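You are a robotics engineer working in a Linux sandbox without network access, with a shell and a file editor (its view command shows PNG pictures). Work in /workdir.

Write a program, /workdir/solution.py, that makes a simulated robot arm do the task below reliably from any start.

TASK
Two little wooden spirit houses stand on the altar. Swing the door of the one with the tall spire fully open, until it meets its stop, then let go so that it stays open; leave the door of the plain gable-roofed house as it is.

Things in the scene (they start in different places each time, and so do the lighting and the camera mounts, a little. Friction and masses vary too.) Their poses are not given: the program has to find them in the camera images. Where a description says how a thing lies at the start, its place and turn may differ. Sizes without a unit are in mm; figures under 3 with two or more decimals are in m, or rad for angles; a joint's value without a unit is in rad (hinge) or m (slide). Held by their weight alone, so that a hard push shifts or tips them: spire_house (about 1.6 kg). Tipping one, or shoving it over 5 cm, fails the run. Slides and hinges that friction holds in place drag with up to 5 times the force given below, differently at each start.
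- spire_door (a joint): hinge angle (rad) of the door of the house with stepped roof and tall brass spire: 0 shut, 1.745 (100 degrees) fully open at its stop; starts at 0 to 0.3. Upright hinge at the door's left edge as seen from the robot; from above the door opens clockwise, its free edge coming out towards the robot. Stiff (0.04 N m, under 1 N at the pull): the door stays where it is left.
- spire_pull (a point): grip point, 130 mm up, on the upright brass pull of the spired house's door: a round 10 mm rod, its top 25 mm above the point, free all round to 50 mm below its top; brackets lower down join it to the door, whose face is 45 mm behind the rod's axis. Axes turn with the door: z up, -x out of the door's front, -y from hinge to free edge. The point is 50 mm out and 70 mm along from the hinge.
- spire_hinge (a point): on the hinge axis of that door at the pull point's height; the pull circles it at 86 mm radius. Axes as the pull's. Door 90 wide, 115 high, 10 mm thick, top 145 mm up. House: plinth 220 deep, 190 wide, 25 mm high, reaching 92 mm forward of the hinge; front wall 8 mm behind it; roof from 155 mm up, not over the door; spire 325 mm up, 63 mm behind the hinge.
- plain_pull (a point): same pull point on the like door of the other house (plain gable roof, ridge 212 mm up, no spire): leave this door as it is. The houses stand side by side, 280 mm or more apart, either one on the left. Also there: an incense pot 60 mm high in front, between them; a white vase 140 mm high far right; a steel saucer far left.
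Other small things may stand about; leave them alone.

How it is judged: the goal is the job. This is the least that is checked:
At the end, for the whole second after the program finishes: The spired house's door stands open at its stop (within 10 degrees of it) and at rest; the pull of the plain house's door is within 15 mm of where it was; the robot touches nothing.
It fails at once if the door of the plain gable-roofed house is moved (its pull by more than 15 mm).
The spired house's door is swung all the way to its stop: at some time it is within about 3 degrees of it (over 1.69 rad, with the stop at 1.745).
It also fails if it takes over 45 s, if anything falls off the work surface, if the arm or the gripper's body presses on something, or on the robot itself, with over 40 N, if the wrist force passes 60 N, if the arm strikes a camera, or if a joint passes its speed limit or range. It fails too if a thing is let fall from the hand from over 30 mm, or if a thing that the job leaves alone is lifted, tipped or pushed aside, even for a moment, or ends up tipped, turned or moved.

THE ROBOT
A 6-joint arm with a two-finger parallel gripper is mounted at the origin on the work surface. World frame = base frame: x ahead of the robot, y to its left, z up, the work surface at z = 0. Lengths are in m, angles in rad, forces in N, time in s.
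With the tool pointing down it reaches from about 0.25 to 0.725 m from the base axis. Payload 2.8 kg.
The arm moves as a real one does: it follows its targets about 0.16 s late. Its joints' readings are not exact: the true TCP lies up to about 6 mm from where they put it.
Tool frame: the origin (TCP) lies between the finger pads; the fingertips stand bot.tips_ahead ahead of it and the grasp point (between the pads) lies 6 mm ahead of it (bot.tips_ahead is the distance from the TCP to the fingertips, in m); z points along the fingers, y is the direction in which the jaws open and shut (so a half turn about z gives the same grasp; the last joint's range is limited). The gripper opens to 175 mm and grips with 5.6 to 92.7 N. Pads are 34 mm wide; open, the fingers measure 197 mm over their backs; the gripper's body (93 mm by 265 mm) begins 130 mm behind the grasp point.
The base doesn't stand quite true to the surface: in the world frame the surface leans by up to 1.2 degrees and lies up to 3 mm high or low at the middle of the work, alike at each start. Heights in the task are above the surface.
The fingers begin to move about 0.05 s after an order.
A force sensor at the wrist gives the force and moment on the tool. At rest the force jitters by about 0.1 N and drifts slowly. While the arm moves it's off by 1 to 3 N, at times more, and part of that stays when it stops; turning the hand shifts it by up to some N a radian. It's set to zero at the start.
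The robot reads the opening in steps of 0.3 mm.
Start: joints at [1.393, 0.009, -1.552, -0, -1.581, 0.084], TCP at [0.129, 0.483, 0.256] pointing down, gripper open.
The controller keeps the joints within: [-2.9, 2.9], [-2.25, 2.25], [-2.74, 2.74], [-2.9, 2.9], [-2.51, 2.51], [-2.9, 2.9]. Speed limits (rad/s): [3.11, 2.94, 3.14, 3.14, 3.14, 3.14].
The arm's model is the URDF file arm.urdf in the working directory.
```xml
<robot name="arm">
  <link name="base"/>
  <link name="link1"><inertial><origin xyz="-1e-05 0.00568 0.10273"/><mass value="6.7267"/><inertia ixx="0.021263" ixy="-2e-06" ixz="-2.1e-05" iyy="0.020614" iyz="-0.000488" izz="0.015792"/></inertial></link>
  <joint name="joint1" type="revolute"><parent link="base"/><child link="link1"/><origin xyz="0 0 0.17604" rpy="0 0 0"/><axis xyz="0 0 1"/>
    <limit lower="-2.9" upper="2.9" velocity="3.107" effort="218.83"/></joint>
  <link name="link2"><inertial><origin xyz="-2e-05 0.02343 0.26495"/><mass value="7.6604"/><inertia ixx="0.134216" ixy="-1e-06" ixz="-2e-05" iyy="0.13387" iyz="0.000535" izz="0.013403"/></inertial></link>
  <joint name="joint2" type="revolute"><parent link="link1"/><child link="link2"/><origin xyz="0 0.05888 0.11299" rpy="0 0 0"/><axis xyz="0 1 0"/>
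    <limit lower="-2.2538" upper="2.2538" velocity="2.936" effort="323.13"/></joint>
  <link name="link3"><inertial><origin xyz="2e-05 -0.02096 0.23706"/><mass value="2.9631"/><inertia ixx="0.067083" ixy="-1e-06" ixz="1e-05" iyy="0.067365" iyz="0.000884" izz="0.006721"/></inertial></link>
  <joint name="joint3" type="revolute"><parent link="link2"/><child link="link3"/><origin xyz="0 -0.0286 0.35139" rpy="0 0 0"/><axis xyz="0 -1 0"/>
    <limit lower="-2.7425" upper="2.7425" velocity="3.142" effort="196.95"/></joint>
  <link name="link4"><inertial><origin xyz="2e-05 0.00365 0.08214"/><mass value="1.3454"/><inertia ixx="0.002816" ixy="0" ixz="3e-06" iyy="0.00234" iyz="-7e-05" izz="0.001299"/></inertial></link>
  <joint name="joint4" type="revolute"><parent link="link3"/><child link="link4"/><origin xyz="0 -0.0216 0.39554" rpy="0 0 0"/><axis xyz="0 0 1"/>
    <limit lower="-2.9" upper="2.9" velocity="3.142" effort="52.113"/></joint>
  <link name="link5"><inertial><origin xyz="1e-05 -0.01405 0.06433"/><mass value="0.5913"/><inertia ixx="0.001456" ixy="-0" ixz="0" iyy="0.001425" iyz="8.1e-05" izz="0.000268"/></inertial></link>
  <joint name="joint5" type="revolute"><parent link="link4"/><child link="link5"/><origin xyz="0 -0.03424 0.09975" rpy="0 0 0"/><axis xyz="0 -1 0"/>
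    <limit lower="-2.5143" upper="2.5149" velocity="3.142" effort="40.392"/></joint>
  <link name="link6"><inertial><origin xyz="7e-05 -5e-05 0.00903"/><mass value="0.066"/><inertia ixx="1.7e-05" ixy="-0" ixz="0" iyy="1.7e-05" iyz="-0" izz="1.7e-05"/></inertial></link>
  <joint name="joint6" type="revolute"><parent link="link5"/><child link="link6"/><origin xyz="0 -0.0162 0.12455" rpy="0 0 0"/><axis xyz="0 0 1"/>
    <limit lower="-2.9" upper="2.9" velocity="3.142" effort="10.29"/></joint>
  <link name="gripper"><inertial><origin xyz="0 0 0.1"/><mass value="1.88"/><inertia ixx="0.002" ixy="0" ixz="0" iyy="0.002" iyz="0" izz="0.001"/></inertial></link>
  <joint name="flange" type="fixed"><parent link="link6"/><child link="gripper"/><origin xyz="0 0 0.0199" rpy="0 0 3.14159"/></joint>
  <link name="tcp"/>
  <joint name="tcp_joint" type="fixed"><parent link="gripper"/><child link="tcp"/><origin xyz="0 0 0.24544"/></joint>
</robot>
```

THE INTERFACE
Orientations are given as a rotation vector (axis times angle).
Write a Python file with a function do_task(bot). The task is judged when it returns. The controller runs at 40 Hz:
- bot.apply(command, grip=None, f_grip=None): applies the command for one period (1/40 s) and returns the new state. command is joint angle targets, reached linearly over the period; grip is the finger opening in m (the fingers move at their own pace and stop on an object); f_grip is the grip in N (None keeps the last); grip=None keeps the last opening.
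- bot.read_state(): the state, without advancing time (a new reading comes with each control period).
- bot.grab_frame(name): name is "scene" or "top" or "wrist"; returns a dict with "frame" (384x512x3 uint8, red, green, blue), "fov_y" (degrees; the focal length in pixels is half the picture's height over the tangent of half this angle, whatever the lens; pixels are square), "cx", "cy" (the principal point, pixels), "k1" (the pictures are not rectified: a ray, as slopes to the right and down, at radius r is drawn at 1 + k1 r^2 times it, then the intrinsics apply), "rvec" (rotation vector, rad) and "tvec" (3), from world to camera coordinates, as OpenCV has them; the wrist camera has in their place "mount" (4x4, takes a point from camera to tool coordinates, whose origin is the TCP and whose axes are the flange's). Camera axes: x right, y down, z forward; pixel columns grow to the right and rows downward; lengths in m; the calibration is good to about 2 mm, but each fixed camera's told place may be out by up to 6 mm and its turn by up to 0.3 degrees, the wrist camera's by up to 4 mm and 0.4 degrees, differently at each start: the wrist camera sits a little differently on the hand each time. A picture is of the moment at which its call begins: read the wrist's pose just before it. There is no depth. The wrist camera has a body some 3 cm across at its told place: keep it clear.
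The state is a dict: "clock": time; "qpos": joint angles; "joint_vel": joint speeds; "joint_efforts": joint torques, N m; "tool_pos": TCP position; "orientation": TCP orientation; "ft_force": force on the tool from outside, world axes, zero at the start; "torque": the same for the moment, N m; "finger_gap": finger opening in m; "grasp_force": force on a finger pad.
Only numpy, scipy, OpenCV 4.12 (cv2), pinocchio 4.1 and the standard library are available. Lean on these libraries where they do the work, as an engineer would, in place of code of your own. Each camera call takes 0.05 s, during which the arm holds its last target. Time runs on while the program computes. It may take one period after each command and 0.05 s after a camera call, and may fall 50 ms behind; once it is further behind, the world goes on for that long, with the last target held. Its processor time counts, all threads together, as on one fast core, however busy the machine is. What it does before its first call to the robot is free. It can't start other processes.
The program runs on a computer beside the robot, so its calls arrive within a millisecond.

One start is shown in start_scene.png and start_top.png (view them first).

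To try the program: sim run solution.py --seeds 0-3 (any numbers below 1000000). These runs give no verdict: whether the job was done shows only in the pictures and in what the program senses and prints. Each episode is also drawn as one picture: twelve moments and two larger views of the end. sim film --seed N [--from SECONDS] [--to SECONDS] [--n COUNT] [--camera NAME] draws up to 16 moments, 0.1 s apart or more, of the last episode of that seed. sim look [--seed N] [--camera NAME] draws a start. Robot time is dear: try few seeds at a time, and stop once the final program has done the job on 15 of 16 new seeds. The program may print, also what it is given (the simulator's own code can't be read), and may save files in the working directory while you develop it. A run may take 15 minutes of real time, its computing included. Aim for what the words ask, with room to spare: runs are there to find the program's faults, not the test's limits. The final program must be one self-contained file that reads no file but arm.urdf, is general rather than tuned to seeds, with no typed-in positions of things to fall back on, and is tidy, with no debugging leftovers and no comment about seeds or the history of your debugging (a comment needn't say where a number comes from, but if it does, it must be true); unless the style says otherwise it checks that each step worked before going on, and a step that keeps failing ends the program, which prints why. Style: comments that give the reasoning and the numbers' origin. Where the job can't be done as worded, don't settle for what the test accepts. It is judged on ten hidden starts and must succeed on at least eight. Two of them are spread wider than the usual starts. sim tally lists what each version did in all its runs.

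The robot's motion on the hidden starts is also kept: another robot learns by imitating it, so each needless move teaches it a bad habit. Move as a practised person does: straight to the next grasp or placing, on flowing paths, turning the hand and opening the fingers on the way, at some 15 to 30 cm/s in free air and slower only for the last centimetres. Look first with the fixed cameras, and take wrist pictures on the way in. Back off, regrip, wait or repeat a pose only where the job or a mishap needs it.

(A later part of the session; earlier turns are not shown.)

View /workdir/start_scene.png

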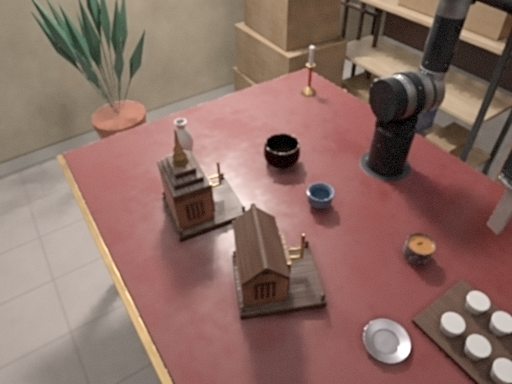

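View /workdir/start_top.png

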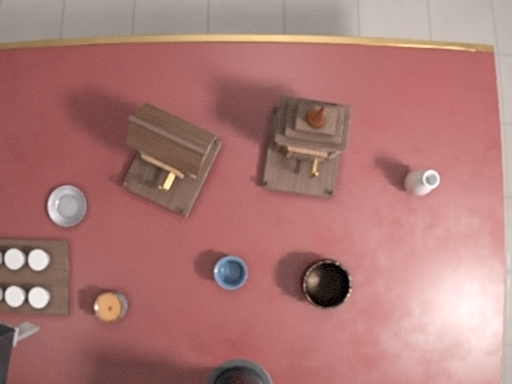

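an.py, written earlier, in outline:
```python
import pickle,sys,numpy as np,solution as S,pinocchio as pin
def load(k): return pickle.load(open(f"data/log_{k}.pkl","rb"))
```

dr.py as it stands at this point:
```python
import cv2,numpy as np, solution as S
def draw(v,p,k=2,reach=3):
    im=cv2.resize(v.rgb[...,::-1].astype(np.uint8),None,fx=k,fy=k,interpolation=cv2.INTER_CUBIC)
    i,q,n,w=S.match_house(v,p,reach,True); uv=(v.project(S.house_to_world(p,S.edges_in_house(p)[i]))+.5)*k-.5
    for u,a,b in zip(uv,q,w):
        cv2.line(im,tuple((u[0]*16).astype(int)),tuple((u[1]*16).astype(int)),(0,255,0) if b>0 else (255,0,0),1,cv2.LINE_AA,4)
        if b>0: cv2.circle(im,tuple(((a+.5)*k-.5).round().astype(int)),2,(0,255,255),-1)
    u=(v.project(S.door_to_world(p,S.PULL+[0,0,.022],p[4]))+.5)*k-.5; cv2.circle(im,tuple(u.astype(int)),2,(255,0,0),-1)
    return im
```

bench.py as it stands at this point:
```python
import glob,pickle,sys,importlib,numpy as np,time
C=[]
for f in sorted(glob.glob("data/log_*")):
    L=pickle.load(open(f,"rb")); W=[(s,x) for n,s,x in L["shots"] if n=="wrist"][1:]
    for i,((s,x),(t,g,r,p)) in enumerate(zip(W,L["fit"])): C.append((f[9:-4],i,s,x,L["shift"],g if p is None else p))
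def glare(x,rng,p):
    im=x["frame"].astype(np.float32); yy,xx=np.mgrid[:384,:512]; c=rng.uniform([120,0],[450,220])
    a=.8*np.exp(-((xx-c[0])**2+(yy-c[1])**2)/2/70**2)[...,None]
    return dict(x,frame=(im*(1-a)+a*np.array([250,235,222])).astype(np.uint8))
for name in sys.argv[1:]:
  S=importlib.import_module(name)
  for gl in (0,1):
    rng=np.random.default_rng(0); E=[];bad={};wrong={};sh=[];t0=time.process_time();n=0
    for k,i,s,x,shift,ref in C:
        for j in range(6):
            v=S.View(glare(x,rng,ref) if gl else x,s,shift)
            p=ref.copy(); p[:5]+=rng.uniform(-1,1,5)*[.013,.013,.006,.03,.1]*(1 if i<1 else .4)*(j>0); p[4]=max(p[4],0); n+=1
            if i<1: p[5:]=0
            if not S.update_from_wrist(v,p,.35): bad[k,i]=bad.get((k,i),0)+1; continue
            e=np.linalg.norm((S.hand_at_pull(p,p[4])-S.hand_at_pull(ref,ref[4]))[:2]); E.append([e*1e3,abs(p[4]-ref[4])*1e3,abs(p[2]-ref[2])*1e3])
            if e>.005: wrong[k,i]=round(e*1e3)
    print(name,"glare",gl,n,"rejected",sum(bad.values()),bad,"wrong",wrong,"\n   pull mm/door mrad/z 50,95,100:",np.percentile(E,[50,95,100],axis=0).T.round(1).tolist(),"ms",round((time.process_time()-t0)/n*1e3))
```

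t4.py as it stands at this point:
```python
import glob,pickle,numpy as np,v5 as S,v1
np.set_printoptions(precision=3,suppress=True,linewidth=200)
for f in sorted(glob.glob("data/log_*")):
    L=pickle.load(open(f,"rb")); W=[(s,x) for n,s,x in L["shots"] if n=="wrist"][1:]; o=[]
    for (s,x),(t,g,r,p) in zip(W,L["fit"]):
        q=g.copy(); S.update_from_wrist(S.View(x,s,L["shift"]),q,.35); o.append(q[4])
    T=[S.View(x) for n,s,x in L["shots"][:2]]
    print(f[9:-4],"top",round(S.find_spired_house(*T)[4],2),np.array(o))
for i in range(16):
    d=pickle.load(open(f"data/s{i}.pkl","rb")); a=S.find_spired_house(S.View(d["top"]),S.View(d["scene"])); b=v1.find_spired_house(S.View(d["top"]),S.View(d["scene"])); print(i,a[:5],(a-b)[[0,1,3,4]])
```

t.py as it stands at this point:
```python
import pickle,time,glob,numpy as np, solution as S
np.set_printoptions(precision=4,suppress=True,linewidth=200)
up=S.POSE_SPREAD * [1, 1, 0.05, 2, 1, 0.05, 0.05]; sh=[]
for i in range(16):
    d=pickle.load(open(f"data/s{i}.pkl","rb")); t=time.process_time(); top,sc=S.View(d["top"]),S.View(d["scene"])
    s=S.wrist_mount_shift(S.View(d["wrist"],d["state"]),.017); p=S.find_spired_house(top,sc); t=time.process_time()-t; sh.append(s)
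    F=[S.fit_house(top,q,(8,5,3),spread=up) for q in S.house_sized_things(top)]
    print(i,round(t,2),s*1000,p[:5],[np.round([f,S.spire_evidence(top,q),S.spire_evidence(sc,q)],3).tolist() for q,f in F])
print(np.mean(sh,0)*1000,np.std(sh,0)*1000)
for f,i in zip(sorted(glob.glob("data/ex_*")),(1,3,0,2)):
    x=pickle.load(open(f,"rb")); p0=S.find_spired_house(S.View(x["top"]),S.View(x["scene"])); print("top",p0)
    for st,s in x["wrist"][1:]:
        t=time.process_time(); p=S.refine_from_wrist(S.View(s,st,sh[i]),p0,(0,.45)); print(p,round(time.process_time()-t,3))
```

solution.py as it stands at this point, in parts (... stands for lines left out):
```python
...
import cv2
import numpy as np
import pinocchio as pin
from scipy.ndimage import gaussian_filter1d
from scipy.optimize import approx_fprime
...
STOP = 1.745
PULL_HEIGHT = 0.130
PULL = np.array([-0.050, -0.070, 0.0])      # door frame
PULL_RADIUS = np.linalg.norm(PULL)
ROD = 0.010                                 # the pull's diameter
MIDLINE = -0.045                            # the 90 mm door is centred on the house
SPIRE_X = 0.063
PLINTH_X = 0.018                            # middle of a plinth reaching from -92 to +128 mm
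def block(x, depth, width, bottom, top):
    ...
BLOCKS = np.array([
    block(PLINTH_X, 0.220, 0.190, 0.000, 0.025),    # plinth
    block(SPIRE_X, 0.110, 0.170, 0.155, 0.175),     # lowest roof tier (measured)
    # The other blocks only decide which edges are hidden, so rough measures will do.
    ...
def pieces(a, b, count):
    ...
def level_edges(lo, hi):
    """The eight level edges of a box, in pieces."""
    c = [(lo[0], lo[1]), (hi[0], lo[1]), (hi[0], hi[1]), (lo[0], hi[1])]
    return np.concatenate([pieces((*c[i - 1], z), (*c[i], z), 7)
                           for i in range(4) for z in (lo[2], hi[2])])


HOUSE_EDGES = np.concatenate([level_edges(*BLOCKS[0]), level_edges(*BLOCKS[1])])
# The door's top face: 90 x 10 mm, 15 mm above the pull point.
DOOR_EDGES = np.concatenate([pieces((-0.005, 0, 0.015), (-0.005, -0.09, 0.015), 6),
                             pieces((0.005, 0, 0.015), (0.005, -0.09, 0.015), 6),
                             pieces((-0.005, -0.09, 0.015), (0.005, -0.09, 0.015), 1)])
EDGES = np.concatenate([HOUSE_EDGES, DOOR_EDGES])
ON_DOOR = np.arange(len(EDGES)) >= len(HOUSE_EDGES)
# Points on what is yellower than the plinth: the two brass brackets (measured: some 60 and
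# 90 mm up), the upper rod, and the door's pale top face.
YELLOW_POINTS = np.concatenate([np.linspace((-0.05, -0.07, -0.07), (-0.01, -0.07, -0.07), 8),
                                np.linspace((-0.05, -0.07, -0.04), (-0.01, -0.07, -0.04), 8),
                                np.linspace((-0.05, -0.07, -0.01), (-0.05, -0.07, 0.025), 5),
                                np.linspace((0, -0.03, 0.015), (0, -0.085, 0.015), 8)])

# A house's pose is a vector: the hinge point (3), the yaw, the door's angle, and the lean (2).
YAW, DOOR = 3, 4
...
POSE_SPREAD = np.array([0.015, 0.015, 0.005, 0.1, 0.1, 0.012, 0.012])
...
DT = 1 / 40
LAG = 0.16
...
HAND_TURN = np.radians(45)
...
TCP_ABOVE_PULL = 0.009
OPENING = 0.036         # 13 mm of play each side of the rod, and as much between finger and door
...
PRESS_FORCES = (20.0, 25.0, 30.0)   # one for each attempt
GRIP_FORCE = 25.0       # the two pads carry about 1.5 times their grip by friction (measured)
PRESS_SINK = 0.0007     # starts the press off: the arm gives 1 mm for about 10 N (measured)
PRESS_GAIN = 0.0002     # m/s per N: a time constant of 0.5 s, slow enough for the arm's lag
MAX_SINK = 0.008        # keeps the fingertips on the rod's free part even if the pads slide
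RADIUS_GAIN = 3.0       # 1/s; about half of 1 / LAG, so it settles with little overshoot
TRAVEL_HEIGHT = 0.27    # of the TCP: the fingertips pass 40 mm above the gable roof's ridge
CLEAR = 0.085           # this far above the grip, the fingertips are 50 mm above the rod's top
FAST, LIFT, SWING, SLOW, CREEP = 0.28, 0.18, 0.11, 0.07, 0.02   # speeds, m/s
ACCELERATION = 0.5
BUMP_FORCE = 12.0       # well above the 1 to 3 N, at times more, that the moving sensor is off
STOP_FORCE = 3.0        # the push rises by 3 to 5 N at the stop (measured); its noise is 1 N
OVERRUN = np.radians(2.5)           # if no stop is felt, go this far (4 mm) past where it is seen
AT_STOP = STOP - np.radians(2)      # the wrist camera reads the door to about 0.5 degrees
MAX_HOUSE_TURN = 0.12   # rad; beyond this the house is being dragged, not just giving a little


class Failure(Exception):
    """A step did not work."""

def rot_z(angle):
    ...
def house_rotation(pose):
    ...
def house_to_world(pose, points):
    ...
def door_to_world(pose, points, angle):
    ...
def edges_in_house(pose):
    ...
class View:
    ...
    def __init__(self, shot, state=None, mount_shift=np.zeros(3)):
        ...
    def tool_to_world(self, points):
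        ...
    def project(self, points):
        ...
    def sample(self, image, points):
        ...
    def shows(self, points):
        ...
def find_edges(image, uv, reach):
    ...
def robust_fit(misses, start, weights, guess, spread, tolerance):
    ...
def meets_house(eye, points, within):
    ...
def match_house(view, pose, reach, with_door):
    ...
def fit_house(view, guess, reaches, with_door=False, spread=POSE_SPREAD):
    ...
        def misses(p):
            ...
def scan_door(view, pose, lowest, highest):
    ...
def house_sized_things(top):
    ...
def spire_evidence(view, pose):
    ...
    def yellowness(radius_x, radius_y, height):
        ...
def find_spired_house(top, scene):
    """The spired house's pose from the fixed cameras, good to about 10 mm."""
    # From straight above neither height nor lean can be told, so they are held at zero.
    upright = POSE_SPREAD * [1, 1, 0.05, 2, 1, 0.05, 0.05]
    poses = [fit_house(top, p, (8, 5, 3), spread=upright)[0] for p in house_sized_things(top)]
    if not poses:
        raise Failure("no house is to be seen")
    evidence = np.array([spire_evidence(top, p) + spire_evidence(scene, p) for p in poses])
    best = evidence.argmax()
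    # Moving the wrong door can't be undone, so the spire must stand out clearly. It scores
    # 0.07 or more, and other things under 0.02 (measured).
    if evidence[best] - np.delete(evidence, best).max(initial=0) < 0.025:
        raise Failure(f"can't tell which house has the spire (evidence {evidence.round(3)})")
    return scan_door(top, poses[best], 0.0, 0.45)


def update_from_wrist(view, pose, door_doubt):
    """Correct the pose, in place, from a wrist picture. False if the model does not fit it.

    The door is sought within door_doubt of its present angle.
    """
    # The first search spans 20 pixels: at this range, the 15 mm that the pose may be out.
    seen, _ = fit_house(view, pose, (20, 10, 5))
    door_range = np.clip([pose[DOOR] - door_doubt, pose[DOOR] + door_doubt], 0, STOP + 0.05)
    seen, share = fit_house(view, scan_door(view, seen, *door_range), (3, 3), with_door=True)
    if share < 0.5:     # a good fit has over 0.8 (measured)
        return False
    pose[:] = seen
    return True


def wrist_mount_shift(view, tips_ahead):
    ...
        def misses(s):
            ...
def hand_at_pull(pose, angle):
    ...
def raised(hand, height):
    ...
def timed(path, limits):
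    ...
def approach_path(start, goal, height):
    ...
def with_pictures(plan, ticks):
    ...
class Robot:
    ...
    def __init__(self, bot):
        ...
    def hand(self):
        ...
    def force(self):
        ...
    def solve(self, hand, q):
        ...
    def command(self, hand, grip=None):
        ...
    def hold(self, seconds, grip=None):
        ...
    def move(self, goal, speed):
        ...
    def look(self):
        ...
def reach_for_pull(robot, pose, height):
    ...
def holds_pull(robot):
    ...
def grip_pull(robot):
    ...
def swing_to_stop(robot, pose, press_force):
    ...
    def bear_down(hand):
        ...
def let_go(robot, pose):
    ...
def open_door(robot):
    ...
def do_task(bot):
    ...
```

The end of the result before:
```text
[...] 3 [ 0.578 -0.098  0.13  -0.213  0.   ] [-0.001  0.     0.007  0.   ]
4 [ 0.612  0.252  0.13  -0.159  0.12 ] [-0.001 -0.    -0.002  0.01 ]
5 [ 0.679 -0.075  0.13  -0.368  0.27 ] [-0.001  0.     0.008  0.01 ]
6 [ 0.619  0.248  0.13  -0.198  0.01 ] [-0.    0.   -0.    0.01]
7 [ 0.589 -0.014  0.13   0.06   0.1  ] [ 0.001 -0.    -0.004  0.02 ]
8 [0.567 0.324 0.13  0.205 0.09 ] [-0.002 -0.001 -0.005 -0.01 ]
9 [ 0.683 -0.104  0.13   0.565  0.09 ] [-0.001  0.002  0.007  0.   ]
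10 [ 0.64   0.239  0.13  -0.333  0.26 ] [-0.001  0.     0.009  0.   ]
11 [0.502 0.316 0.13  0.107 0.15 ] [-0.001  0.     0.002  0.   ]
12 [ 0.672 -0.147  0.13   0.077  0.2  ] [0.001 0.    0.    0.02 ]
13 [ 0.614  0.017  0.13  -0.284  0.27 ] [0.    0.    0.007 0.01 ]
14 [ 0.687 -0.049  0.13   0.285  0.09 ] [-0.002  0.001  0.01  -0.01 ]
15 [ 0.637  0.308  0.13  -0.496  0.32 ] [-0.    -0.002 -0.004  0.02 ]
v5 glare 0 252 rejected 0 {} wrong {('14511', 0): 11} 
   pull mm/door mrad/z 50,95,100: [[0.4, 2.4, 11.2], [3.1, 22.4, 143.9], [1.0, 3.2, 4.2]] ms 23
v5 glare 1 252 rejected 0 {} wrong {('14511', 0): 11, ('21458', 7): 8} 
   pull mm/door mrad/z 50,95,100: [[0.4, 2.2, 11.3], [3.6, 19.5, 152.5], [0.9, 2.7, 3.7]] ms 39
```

```bash
cd /workdir; cp v5.py solution.py; cat > t5.py <<'E'
import numpy as np,cv2,solution as S
from an import load
from dr import draw
np.set_printoptions(precision=3,suppress=True,linewidth=200)
o=[]
for k,i in(("14511",0),("10629",4)):
    L=load(k); s,x=[(s,x) for n,s,x in L["shots"] if n=="wrist"][1:][i]; v=S.View(x,s,L["shift"]); g=L["fit"][i][1]
    a,sh=S.fit_house(v,g,(20,10,5)); b=S.scan_door(v,a,max(0,g[4]-.35),min(g[4]+.35,1.795)); c,sh2=S.fit_house(v,b,(3,3),True); print(g,a,b,c,sh,sh2,sep="\n")
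    o.append(np.hstack([draw(v,b)[:560],draw(v,c)[:560]]))
cv2.imwrite("pics/z.png",np.vstack(o))
E
python3 t5.py
```

View /workdir/pics/z.png

```text
[ 0.684 -0.106  0.13   0.559  0.09   0.    -0.   ]
[ 0.673 -0.112  0.128  0.562  0.09   0.012  0.001]
[ 0.673 -0.112  0.128  0.562  0.02   0.012  0.001]
[ 0.673 -0.112  0.128  0.566 -0.023  0.015 -0.001]
0.918918918918919
0.82
[0.67  0.259 0.127 0.091 1.763 0.011 0.023]
[0.67  0.258 0.126 0.081 1.763 0.01  0.023]
[0.67  0.258 0.126 0.081 1.743 0.01  0.023]
[0.67  0.258 0.126 0.08  1.769 0.008 0.022]
1.0
0.9032258064516129
```

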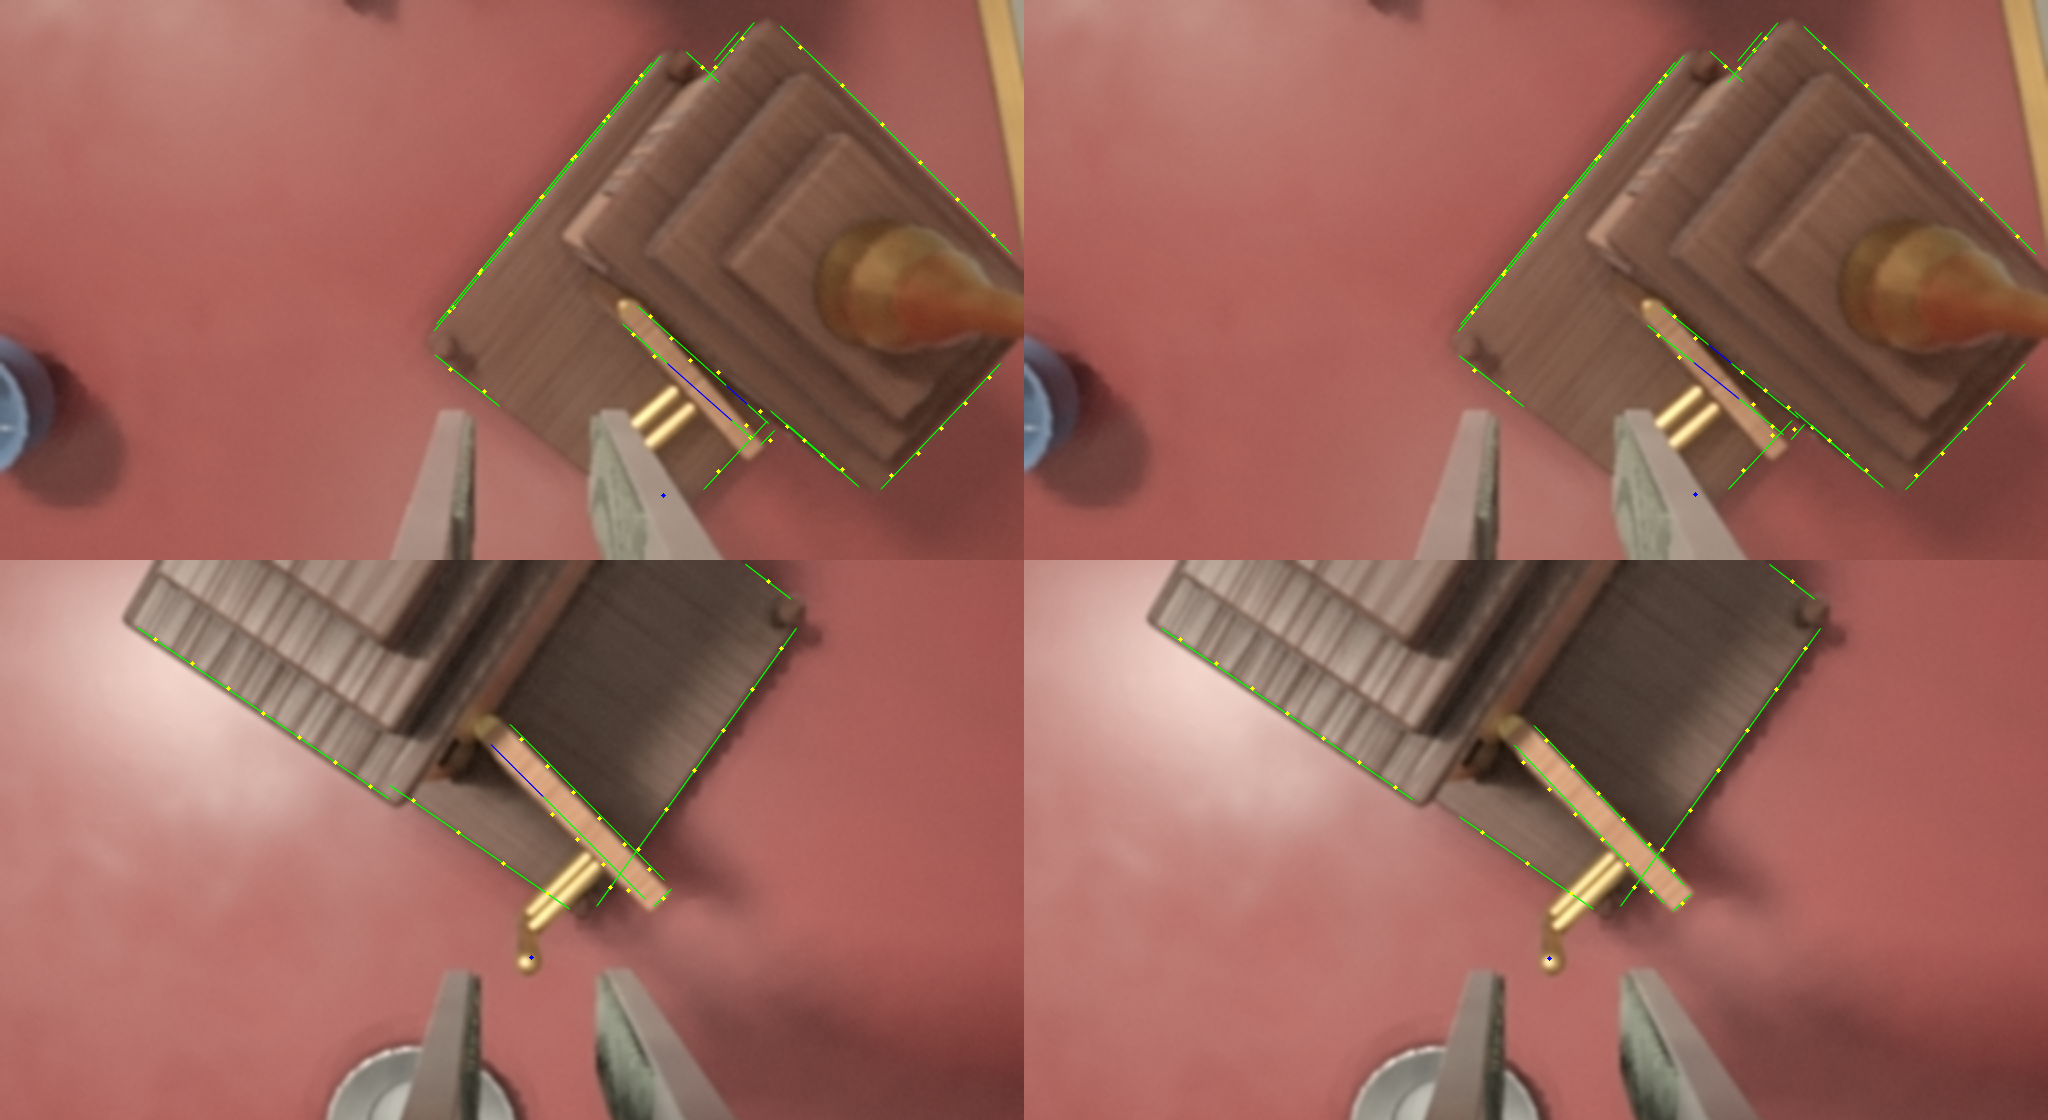

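```bash
cd /workdir; cat > t6.py <<'E'
import glob,pickle,numpy as np,cv2,solution as S
Z=np.arange(.03,.13,.003); acc=np.zeros(len(Z));n=0
for f in sorted(glob.glob("data/log_*")):
    L=pickle.load(open(f,"rb")); W=[(s,x) for n_,s,x in L["shots"] if n_=="wrist"][1:]
    for (s,x),(t,g,r,p) in zip(W,L["fit"]):
        if p is None: continue
        v=S.View(x,s,L["shift"]); P=np.array([S.door_to_world(p,np.linspace((-.04,-.07,z-.13),(-.015,-.07,z-.13),8),p[4]) for z in Z]); acc+=v.sample(v.yellow,P).mean(1);n+=1
for z,a in zip(Z,acc/n): print("%.0f %.1f"%(z*1e3,a),end=" | ")
E
python3 t6.py
```

```text
30 22.2 | 33 24.2 | 36 26.6 | 39 29.2 | 42 32.1 | 45 35.2 | 48 38.3 | 51 41.3 | 54 44.0 | 57 46.3 | 60 48.1 | 63 49.4 | 66 50.1 | 69 50.1 | 72 49.6 | 75 48.8 | 78 47.8 | 81 47.0 | 84 46.7 | 87 47.0 | 90 48.0 | 93 49.2 | 96 50.3 | 99 50.9 | 102 50.5 | 105 49.1 | 108 46.5 | 111 42.8 | 114 38.4 | 117 33.7 | 120 29.1 | 123 25.1 | 126 21.8 | 129 19.1 |
```

```bash
cd /workdir; python3 - <<'E'
s=open("solution.py").read()
def rep(a,b):
    global s
    assert a in s,a
    s=s.replace(a,b)
rep("some 60 and\n# 90 mm up","some 66 and\n# 100 mm up")
rep("(-0.05, -0.07, -0.07), (-0.01, -0.07, -0.07)","(-0.05, -0.07, -0.064), (-0.01, -0.07, -0.064)")
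rep("(-0.05, -0.07, -0.04), (-0.01, -0.07, -0.04)","(-0.05, -0.07, -0.03), (-0.01, -0.07, -0.03)")
rep("reads the door to about 0.5 degrees","reads the door to about a degree")
open("solution.py","w").write(s); open("v5.py","w").write(s)
E
awk 'length>100{print FILENAME": "FNR}' solution.py;export OMP_NUM_THREADS=1; python3 bench.py v5 & python3 t4.py | head -9; wait; python3 t.py 2>&1 | head -16 | cut -c1-12,38-
```

```text
10629 top 0.03 [0.058 0.077 0.592 1.48  1.769]
10783 top 0.0 [-0.029  0.004  0.285]
14511 top 0.1 [0.111 0.128 0.586 1.458 1.754]
21458 top 0.0 [0.022 0.016 0.579 1.202 1.267 1.263 1.467 1.739]
21510 top 0.12 [0.143 0.148 0.559 1.424 1.745]
25973 top 0.28 [0.269 0.289 0.563 1.45  1.746]
32497 top 0.25 [0.25  0.261 0.17 ]
45373 top 0.21 [0.179 0.185 0.261]
45838 top 0.0 [0.013 0.018 0.543 1.457 1.745]
v5 glare 0 252 rejected 0 {} wrong {} 
   pull mm/door mrad/z 50,95,100: [[0.4, 1.3, 2.4], [3.1, 19.0, 25.3], [1.0, 2.5, 4.2]] ms 21
v5 glare 1 252 rejected 0 {} wrong {('21458', 7): 8} 
   pull mm/door mrad/z 50,95,100: [[0.4, 1.5, 8.1], [3.4, 17.2, 33.7], [0.9, 2.7, 3.8]] ms 31
0 0.14 [ 1.3566   0.2761  0.13   -0.2137  0.24  ] [[1.0, 0.06, 0.049], [0.829, -0.003, -0.008]]
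1 0.15 [0.781 -0.2063  0.13   -0.0257  0.    ] [[1.0, 0.059, 0.001], [0.732, -0.0, -0.003], [0.0, 0.0, 0.0]]
2 0.14 [ 2.26212  0.2715  0.13   -0.536   0.21  ] [[0.812, -0.004, -0.008], [0.97, 0.058, 0.053], [0.5, -0.004, -0.003]]
3 0.15 [-0.55776 -0.0982  0.13   -0.2131  0.    ] [[1.0, 0.058, 0.047], [0.851, -0.003, -0.01], [0.5, -0.022, -0.007]]
4 0.14 [-1.56124  0.252   0.13   -0.1585  0.11  ] [[1.0, 0.061, 0.061], [0.792, 0.013, -0.008], [0.0, 0.0, 0.0]]
5 0.14 [-3.46789 -0.0754  0.13   -0.3681  0.27  ] [[0.889, 0.051, 0.038], [0.7, -0.002, -0.003], [0.37, -0.015, -0.0]]
6 0.12 [-0.7619   0.2479  0.13   -0.1975  0.    ] [[0.912, 0.047, 0.047], [0.738, 0.011, -0.001], [0.233, 0.007, -0.001]]
7 0.13 [-0.15885 -0.0137  0.13    0.0602  0.1   ] [[0.957, 0.055, 0.047], [0.732, -0.009, 0.001], [0.5, -0.025, -0.005]]
8 0.12 [0.98 0.3241 0.13   0.2046 0.08  ] [[0.9, 0.053, 0.024], [0.69, -0.001, -0.002], [0.5, -0.007, 0.002]]
9 0.15 [-1.06832 -0.104   0.13    0.5646  0.1   ] [[0.878, 0.055, 0.055], [0.619, -0.001, -0.005], [0.41, 0.002, 0.001]]
10 0.14 [ 1..6405  0.2385  0.13   -0.333   0.24  ] [[0.971, 0.062, 0.059], [0.786, -0.003, -0.021], [0.0, 0.0, 0.0]]
11 0.16 [ 2.5018 0.3155 0.13   0.1067 0.14  ] [[0.65, -0.001, -0.005], [0.912, 0.057, 0.066], [0.314, -0.01, -0.0]]
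12 0.14 [-1..6722 -0.1466  0.13    0.0767  0.21  ] [[0.878, -0.001, -0.007], [0.939, 0.054, 0.068], [0.75, -0.005, 0.0]]
13 0.14 [-0..6141  0.0168  0.13   -0.2839  0.27  ] [[1.0, 0.047, 0.052], [0.765, -0.005, -0.004], [0.0, 0.0, 0.0]]
14 0.13 [ 1..6875 -0.0491  0.13    0.2851  0.1   ] [[0.959, 0.074, 0.05], [0.792, -0.002, -0.005], [0.233, -0.002, -0.0]]
15 0.13 [-0..6366  0.3077  0.13   -0.4958  0.31  ] [[0.792, -0.004, -0.005], [0.758, 0.049, 0.062], [0.516, -0.02, -0.003]]
```

```bash
cd /workdir; sed -i 's/# 0.07 or more, and other/# 0.06 or more, and other/; s/# a good fit has over 0.8 (measured)/# a good fit usually has over 0.8 (measured)/' solution.py; sim run solution.py --seeds 200-215 | tee outf | grep -v "printed\|drawn" | sed 's/(forces.*limit)//'; python3 - <<'E'
import re,cv2,numpy as np
F=re.findall(r"picture: (\S+)",open("/workdir/outf").read()); print(len(F))
I=[cv2.resize(cv2.imread(f)[675:],(680,255),interpolation=cv2.INTER_AREA) for f in F]
while len(I)%3: I.append(I[0]*0)
cv2.imwrite("/workdir/pics/z.png",np.vstack([np.hstack(I[i:i+3]) for i in range(0,len(I),3)]))
E
```

View /workdir/pics/z.png

```text
seed 200: ran (8.97 s)
  peaks : {'wrist_N': 32.47, 'joint_speed': 0.47}
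    Done: the door is seen at 1.763 rad; its stop is at 1.745 rad.
seed 201: ran (8.78 s, 0.06 s of it while the program computed)
  peaks : {'wrist_N': 29.03, 'joint_speed': 0.46}
    Done: the door is seen at 1.764 rad; its stop is at 1.745 rad.
seed 202: ran (8.57 s)
  peaks : {'wrist_N': 33.01, 'joint_speed': 0.47}
    Done: the door is seen at 1.738 rad; its stop is at 1.745 rad.
seed 203: ran (8.62 s)
  peaks : {'wrist_N': 30.74, 'joint_speed': 0.47}
    Done: the door is seen at 1.739 rad; its stop is at 1.745 rad.
seed 204: ran (8.77 s, 0.09 s of it while the program computed)
  peaks : {'wrist_N': 34.82, 'joint_speed': 0.46}
    Done: the door is seen at 1.760 rad; its stop is at 1.745 rad.
seed 205: ran (9.2 s)
  peaks : {'wrist_N': 29.61, 'joint_speed': 0.46}
    Done: the door is seen at 1.757 rad; its stop is at 1.745 rad.
seed 206: ran (9.27 s, 0.07 s of it while the program computed)
  peaks : {'wrist_N': 26.06, 'joint_speed': 0.46}
    Done: the door is seen at 1.736 rad; its stop is at 1.745 rad.
seed 207: ran (8.39 s, 0.07 s of it while the program computed)
  peaks : {'wrist_N': 29.97, 'joint_speed': 0.46}
    Done: the door is seen at 1.760 rad; its stop is at 1.745 rad.
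seed 208: ran (9.25 s)
  peaks : {'wrist_N': 32.1, 'joint_speed': 0.47}
    Done: the door is seen at 1.743 rad; its stop is at 1.745 rad.
seed 209: ran (10.22 s)
  peaks : {'wrist_N': 25.25, 'joint_speed': 0.46}
    Done: the door is seen at 1.755 rad; its stop is at 1.745 rad.
seed 210: ran (10.08 s, 0.06 s of it while the program computed)
  peaks : {'wrist_N': 27.35, 'joint_speed': 0.44}
    Done: the door is seen at 1.760 rad; its stop is at 1.745 rad.
seed 211: ran (9.58 s, 0.06 s of it while the program computed)
  peaks : {'wrist_N': 26.11, 'joint_speed': 0.46}
    Done: the door is seen at 1.739 rad; its stop is at 1.745 rad.
seed 212: ran (10.82 s)
  peaks : {'wrist_N': 25.53, 'joint_speed': 0.44}
    Done: the door is seen at 1.744 rad; its stop is at 1.745 rad.
seed 213: ran (10.17 s)
  peaks : {'wrist_N': 27.89, 'joint_speed': 0.47}
    Done: the door is seen at 1.760 rad; its stop is at 1.745 rad.
seed 214: ran (8.35 s)
  peaks : {'wrist_N': 31.96, 'joint_speed': 0.48}
    Done: the door is seen at 1.750 rad; its stop is at 1.745 rad.
seed 215: ran (9.67 s, 0.07 s of it while the program computed)
  peaks : {'wrist_N': 25.11, 'joint_speed': 0.46}
    Done: the door is seen at 1.760 rad; its stop is at 1.745 rad.
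16 run
16
```

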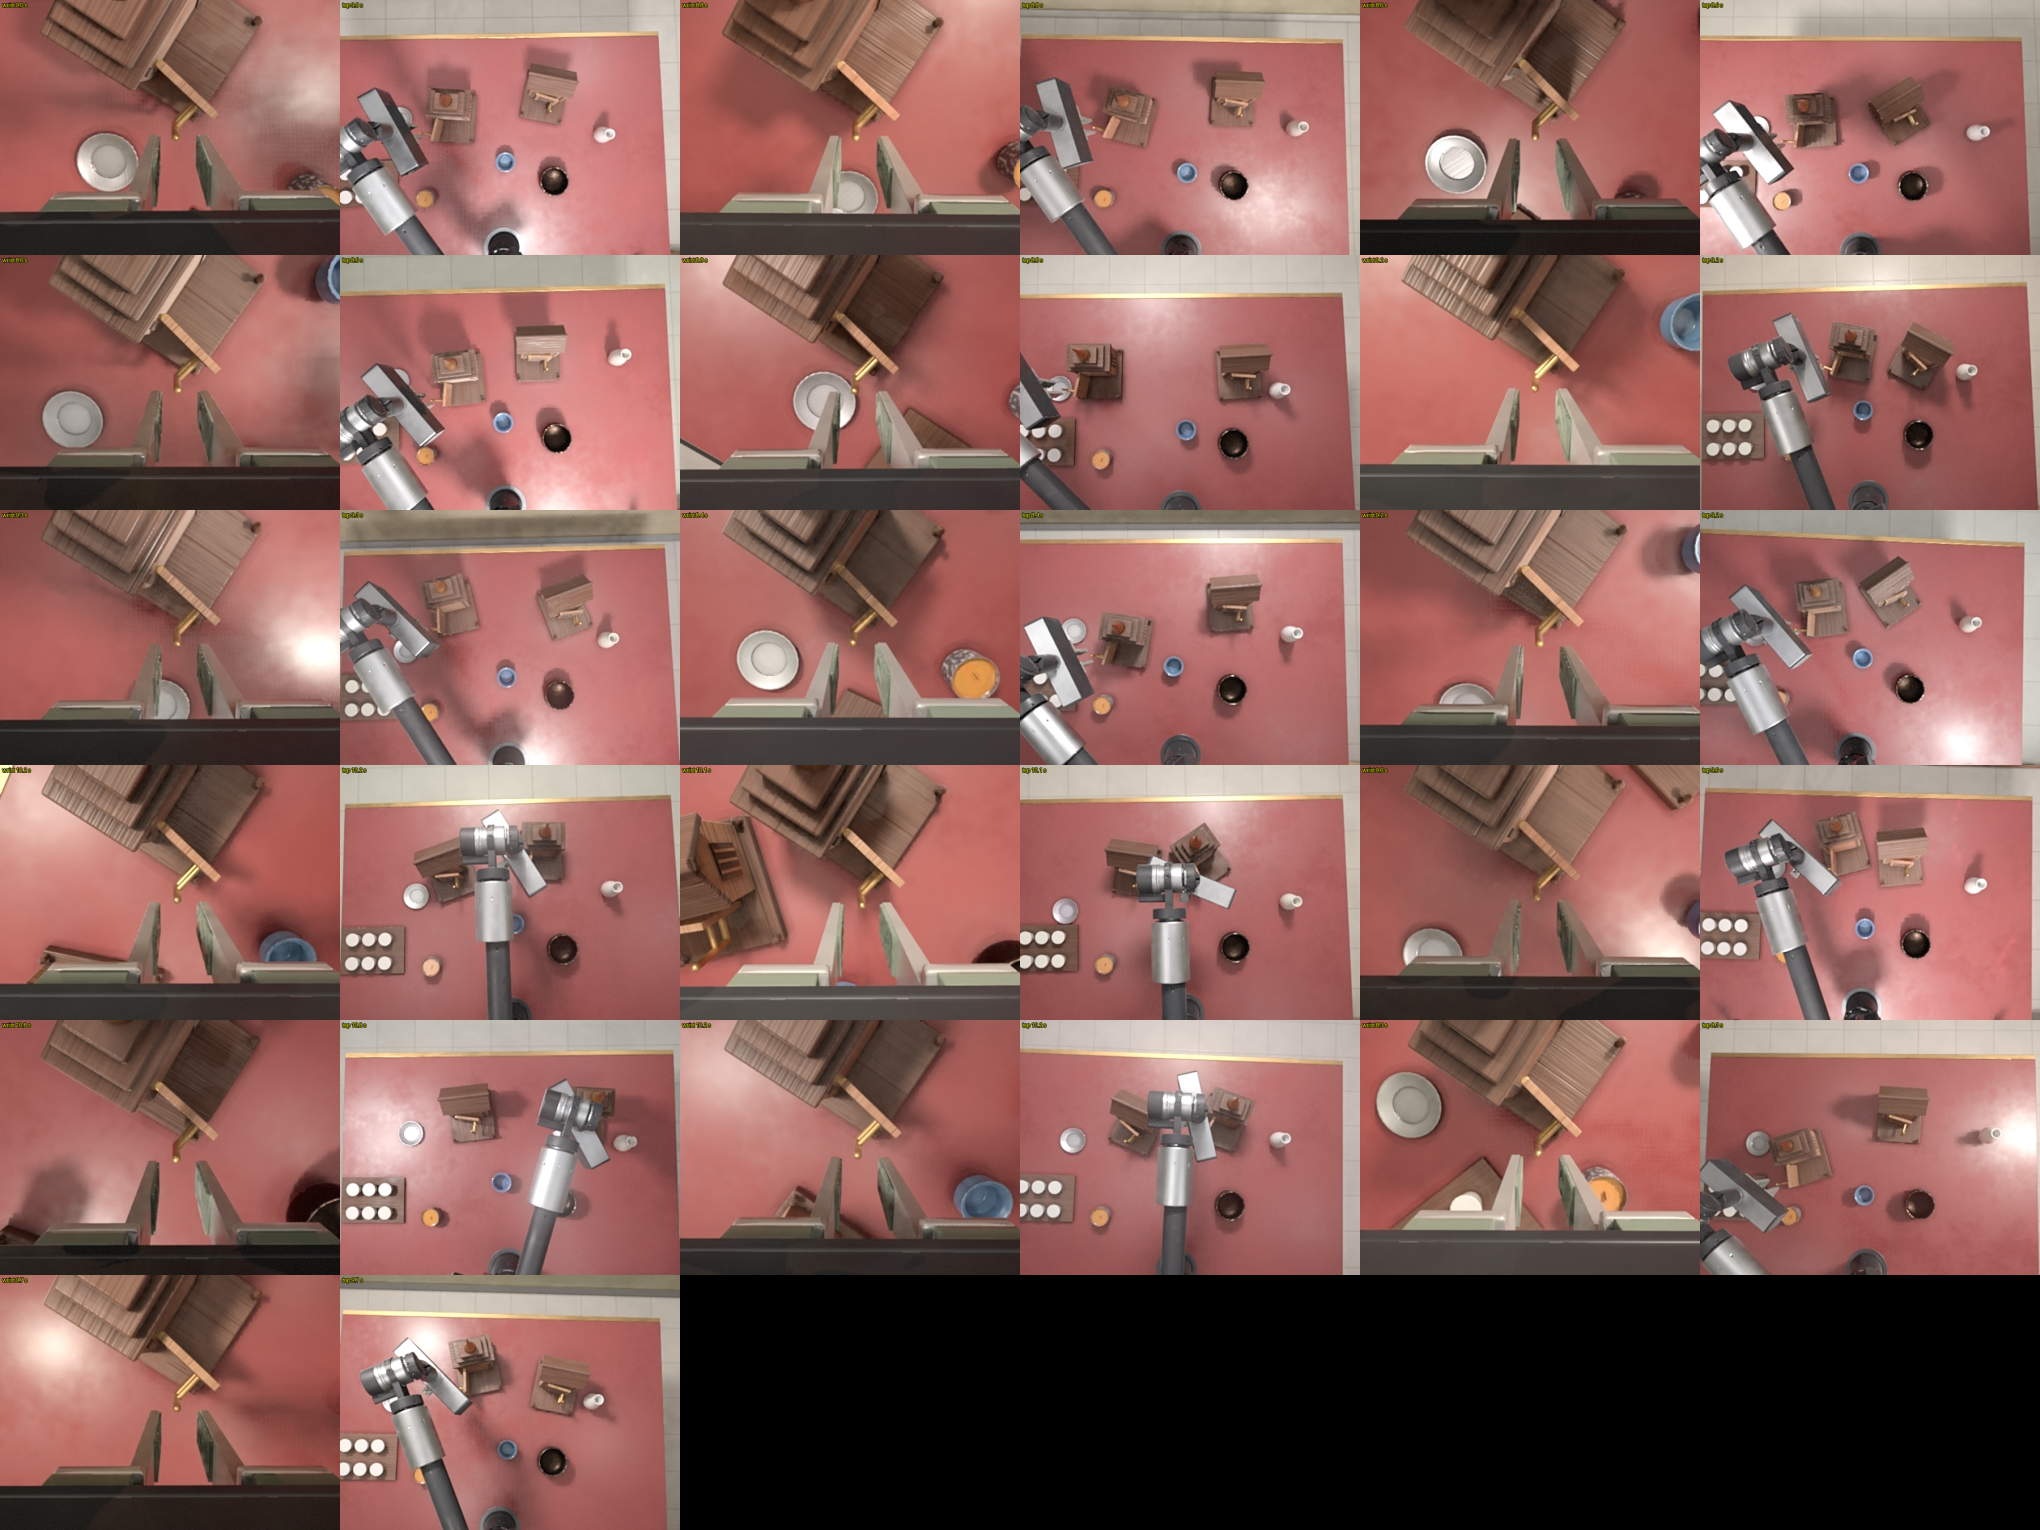

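```bash
cd /workdir; python3 - <<'E'
import re,cv2,numpy as np
F=re.findall(r"picture: (\S+)",open("outf").read()); I=[]
for f in F:
    m=cv2.imread(f); a,b=m[:225,:300],m[450:675,900:1200]
    g=lambda x:cv2.cvtColor(x,cv2.COLOR_BGR2GRAY)
    I.append(cv2.resize(np.dstack([g(b),g(b),g(a)])[40:,50:],None,fx=2,fy=2,interpolation=cv2.INTER_CUBIC))
cv2.imwrite("pics/z.png",np.vstack([np.hstack(I[i:i+4]) for i in range(0,16,4)]))
E
sim tally | tail -30; mkdir -p dev; mv an.py base.py bench.py b_v? capture.py dev.py dr.py explore.py ld.py mishap.py out* perc.py t*.py v?.py z.py data dev/; rm -rf __pycache__; ls; grep -n -i "seed\|debug" solution.py
```

View /workdir/pics/z.png

```text
version 1, capture.py: 16 runs, on seeds 0-15; peak wrist force 0 N, highest fall 0 mm, largest shift of a thing to be left alone 0 mm
version 2, explore.py: 4 runs, on seeds 0-3; peak wrist force 4 N, highest fall 0 mm, largest shift of a thing to be left alone 0 mm
version 3, dev.py: 2 runs, on seeds 0-1; peak wrist force 18 N, highest fall 0 mm, largest shift of a thing to be left alone 0 mm
version 4, dev.py: 4 runs, on seeds 0-3; peak wrist force 3 N, highest fall 0 mm, largest shift of a thing to be left alone 0 mm
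version 5, dev.py: 2 runs, on seeds 0,3; peak wrist force 33 N, highest fall 0 mm, largest shift of a thing to be left alone 0 mm
version 6, dev.py: 4 runs, on seeds 3-6; peak wrist force 30 N, highest fall 0 mm, largest shift of a thing to be left alone 0 mm
version 7, dev.py: 3 runs, on seeds 3,5,9; peak wrist force 27 N, highest fall 0 mm, largest shift of a thing to be left alone 0 mm
version 8, dev.py: 2 runs, on seeds 5-6; peak wrist force 30 N, highest fall 0 mm, largest shift of a thing to be left alone 0 mm
version 9, mishap.py: 1 runs, on seeds 3; peak wrist force 30 N, highest fall 0 mm, largest shift of a thing to be left alone 0 mm
version 10, solution.py: 8 runs, on seeds 100-107; peak wrist force 31 N, highest fall 0 mm, largest shift of a thing to be left alone 0 mm
version 11, dev.py: 1 runs, on seeds 105; peak wrist force 28 N, highest fall 0 mm, largest shift of a thing to be left alone 0 mm
version 12, solution.py as it stands: 16 runs, on seeds 200-215; peak wrist force 35 N, highest fall 0 mm, largest shift of a thing to be left alone 0 mm
arm.urdf
dev
pics
solution.py
start_scene.png
start_top.png
```

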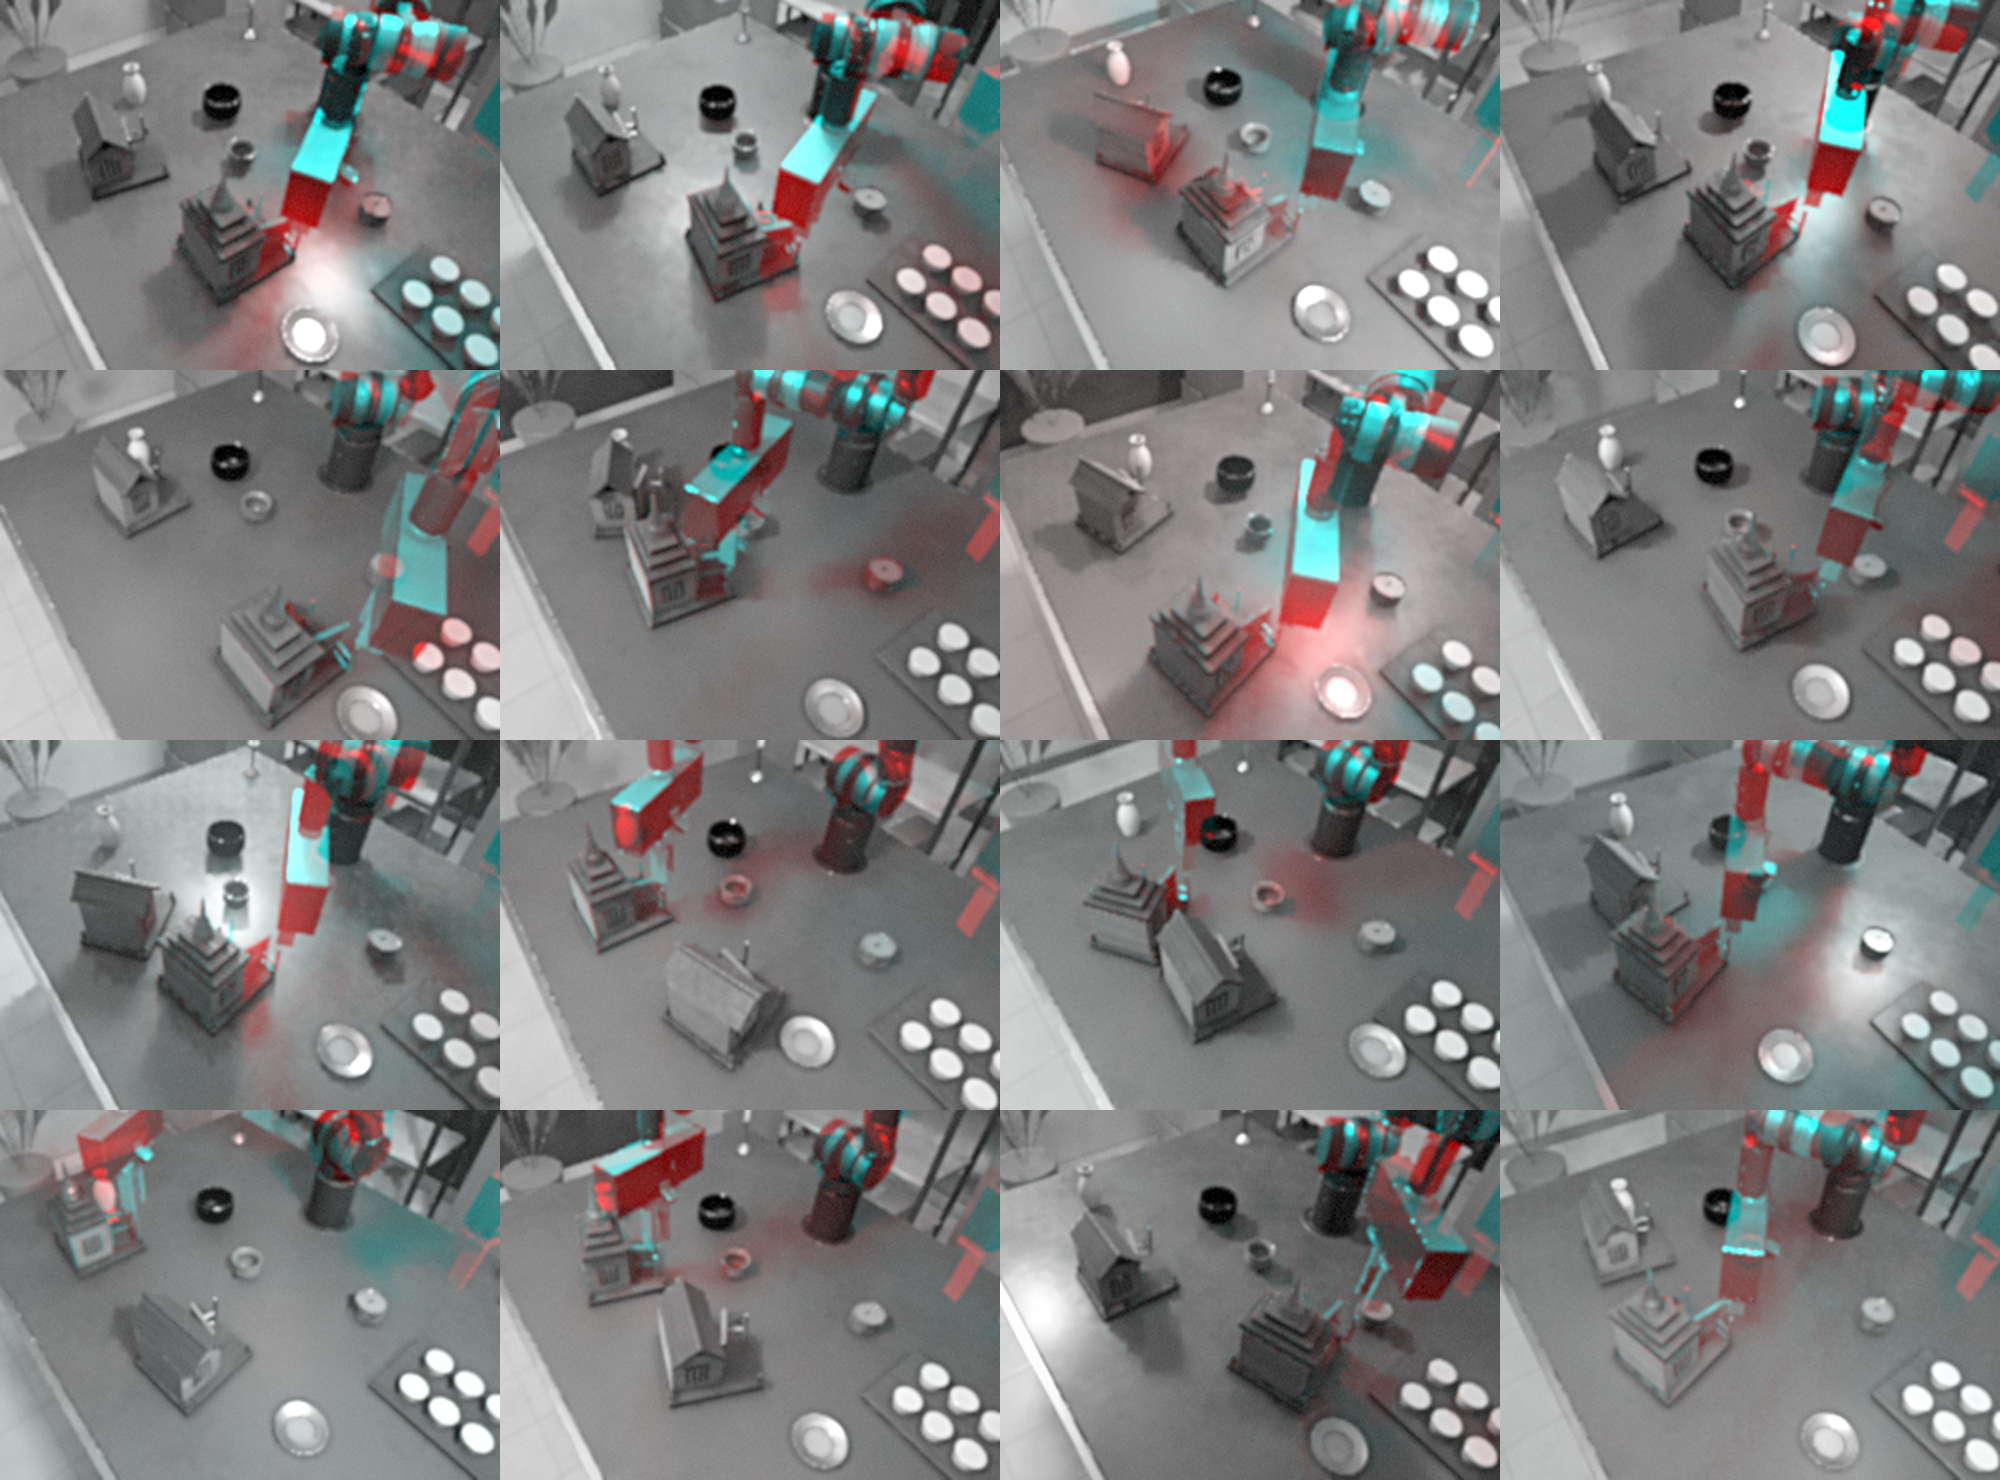

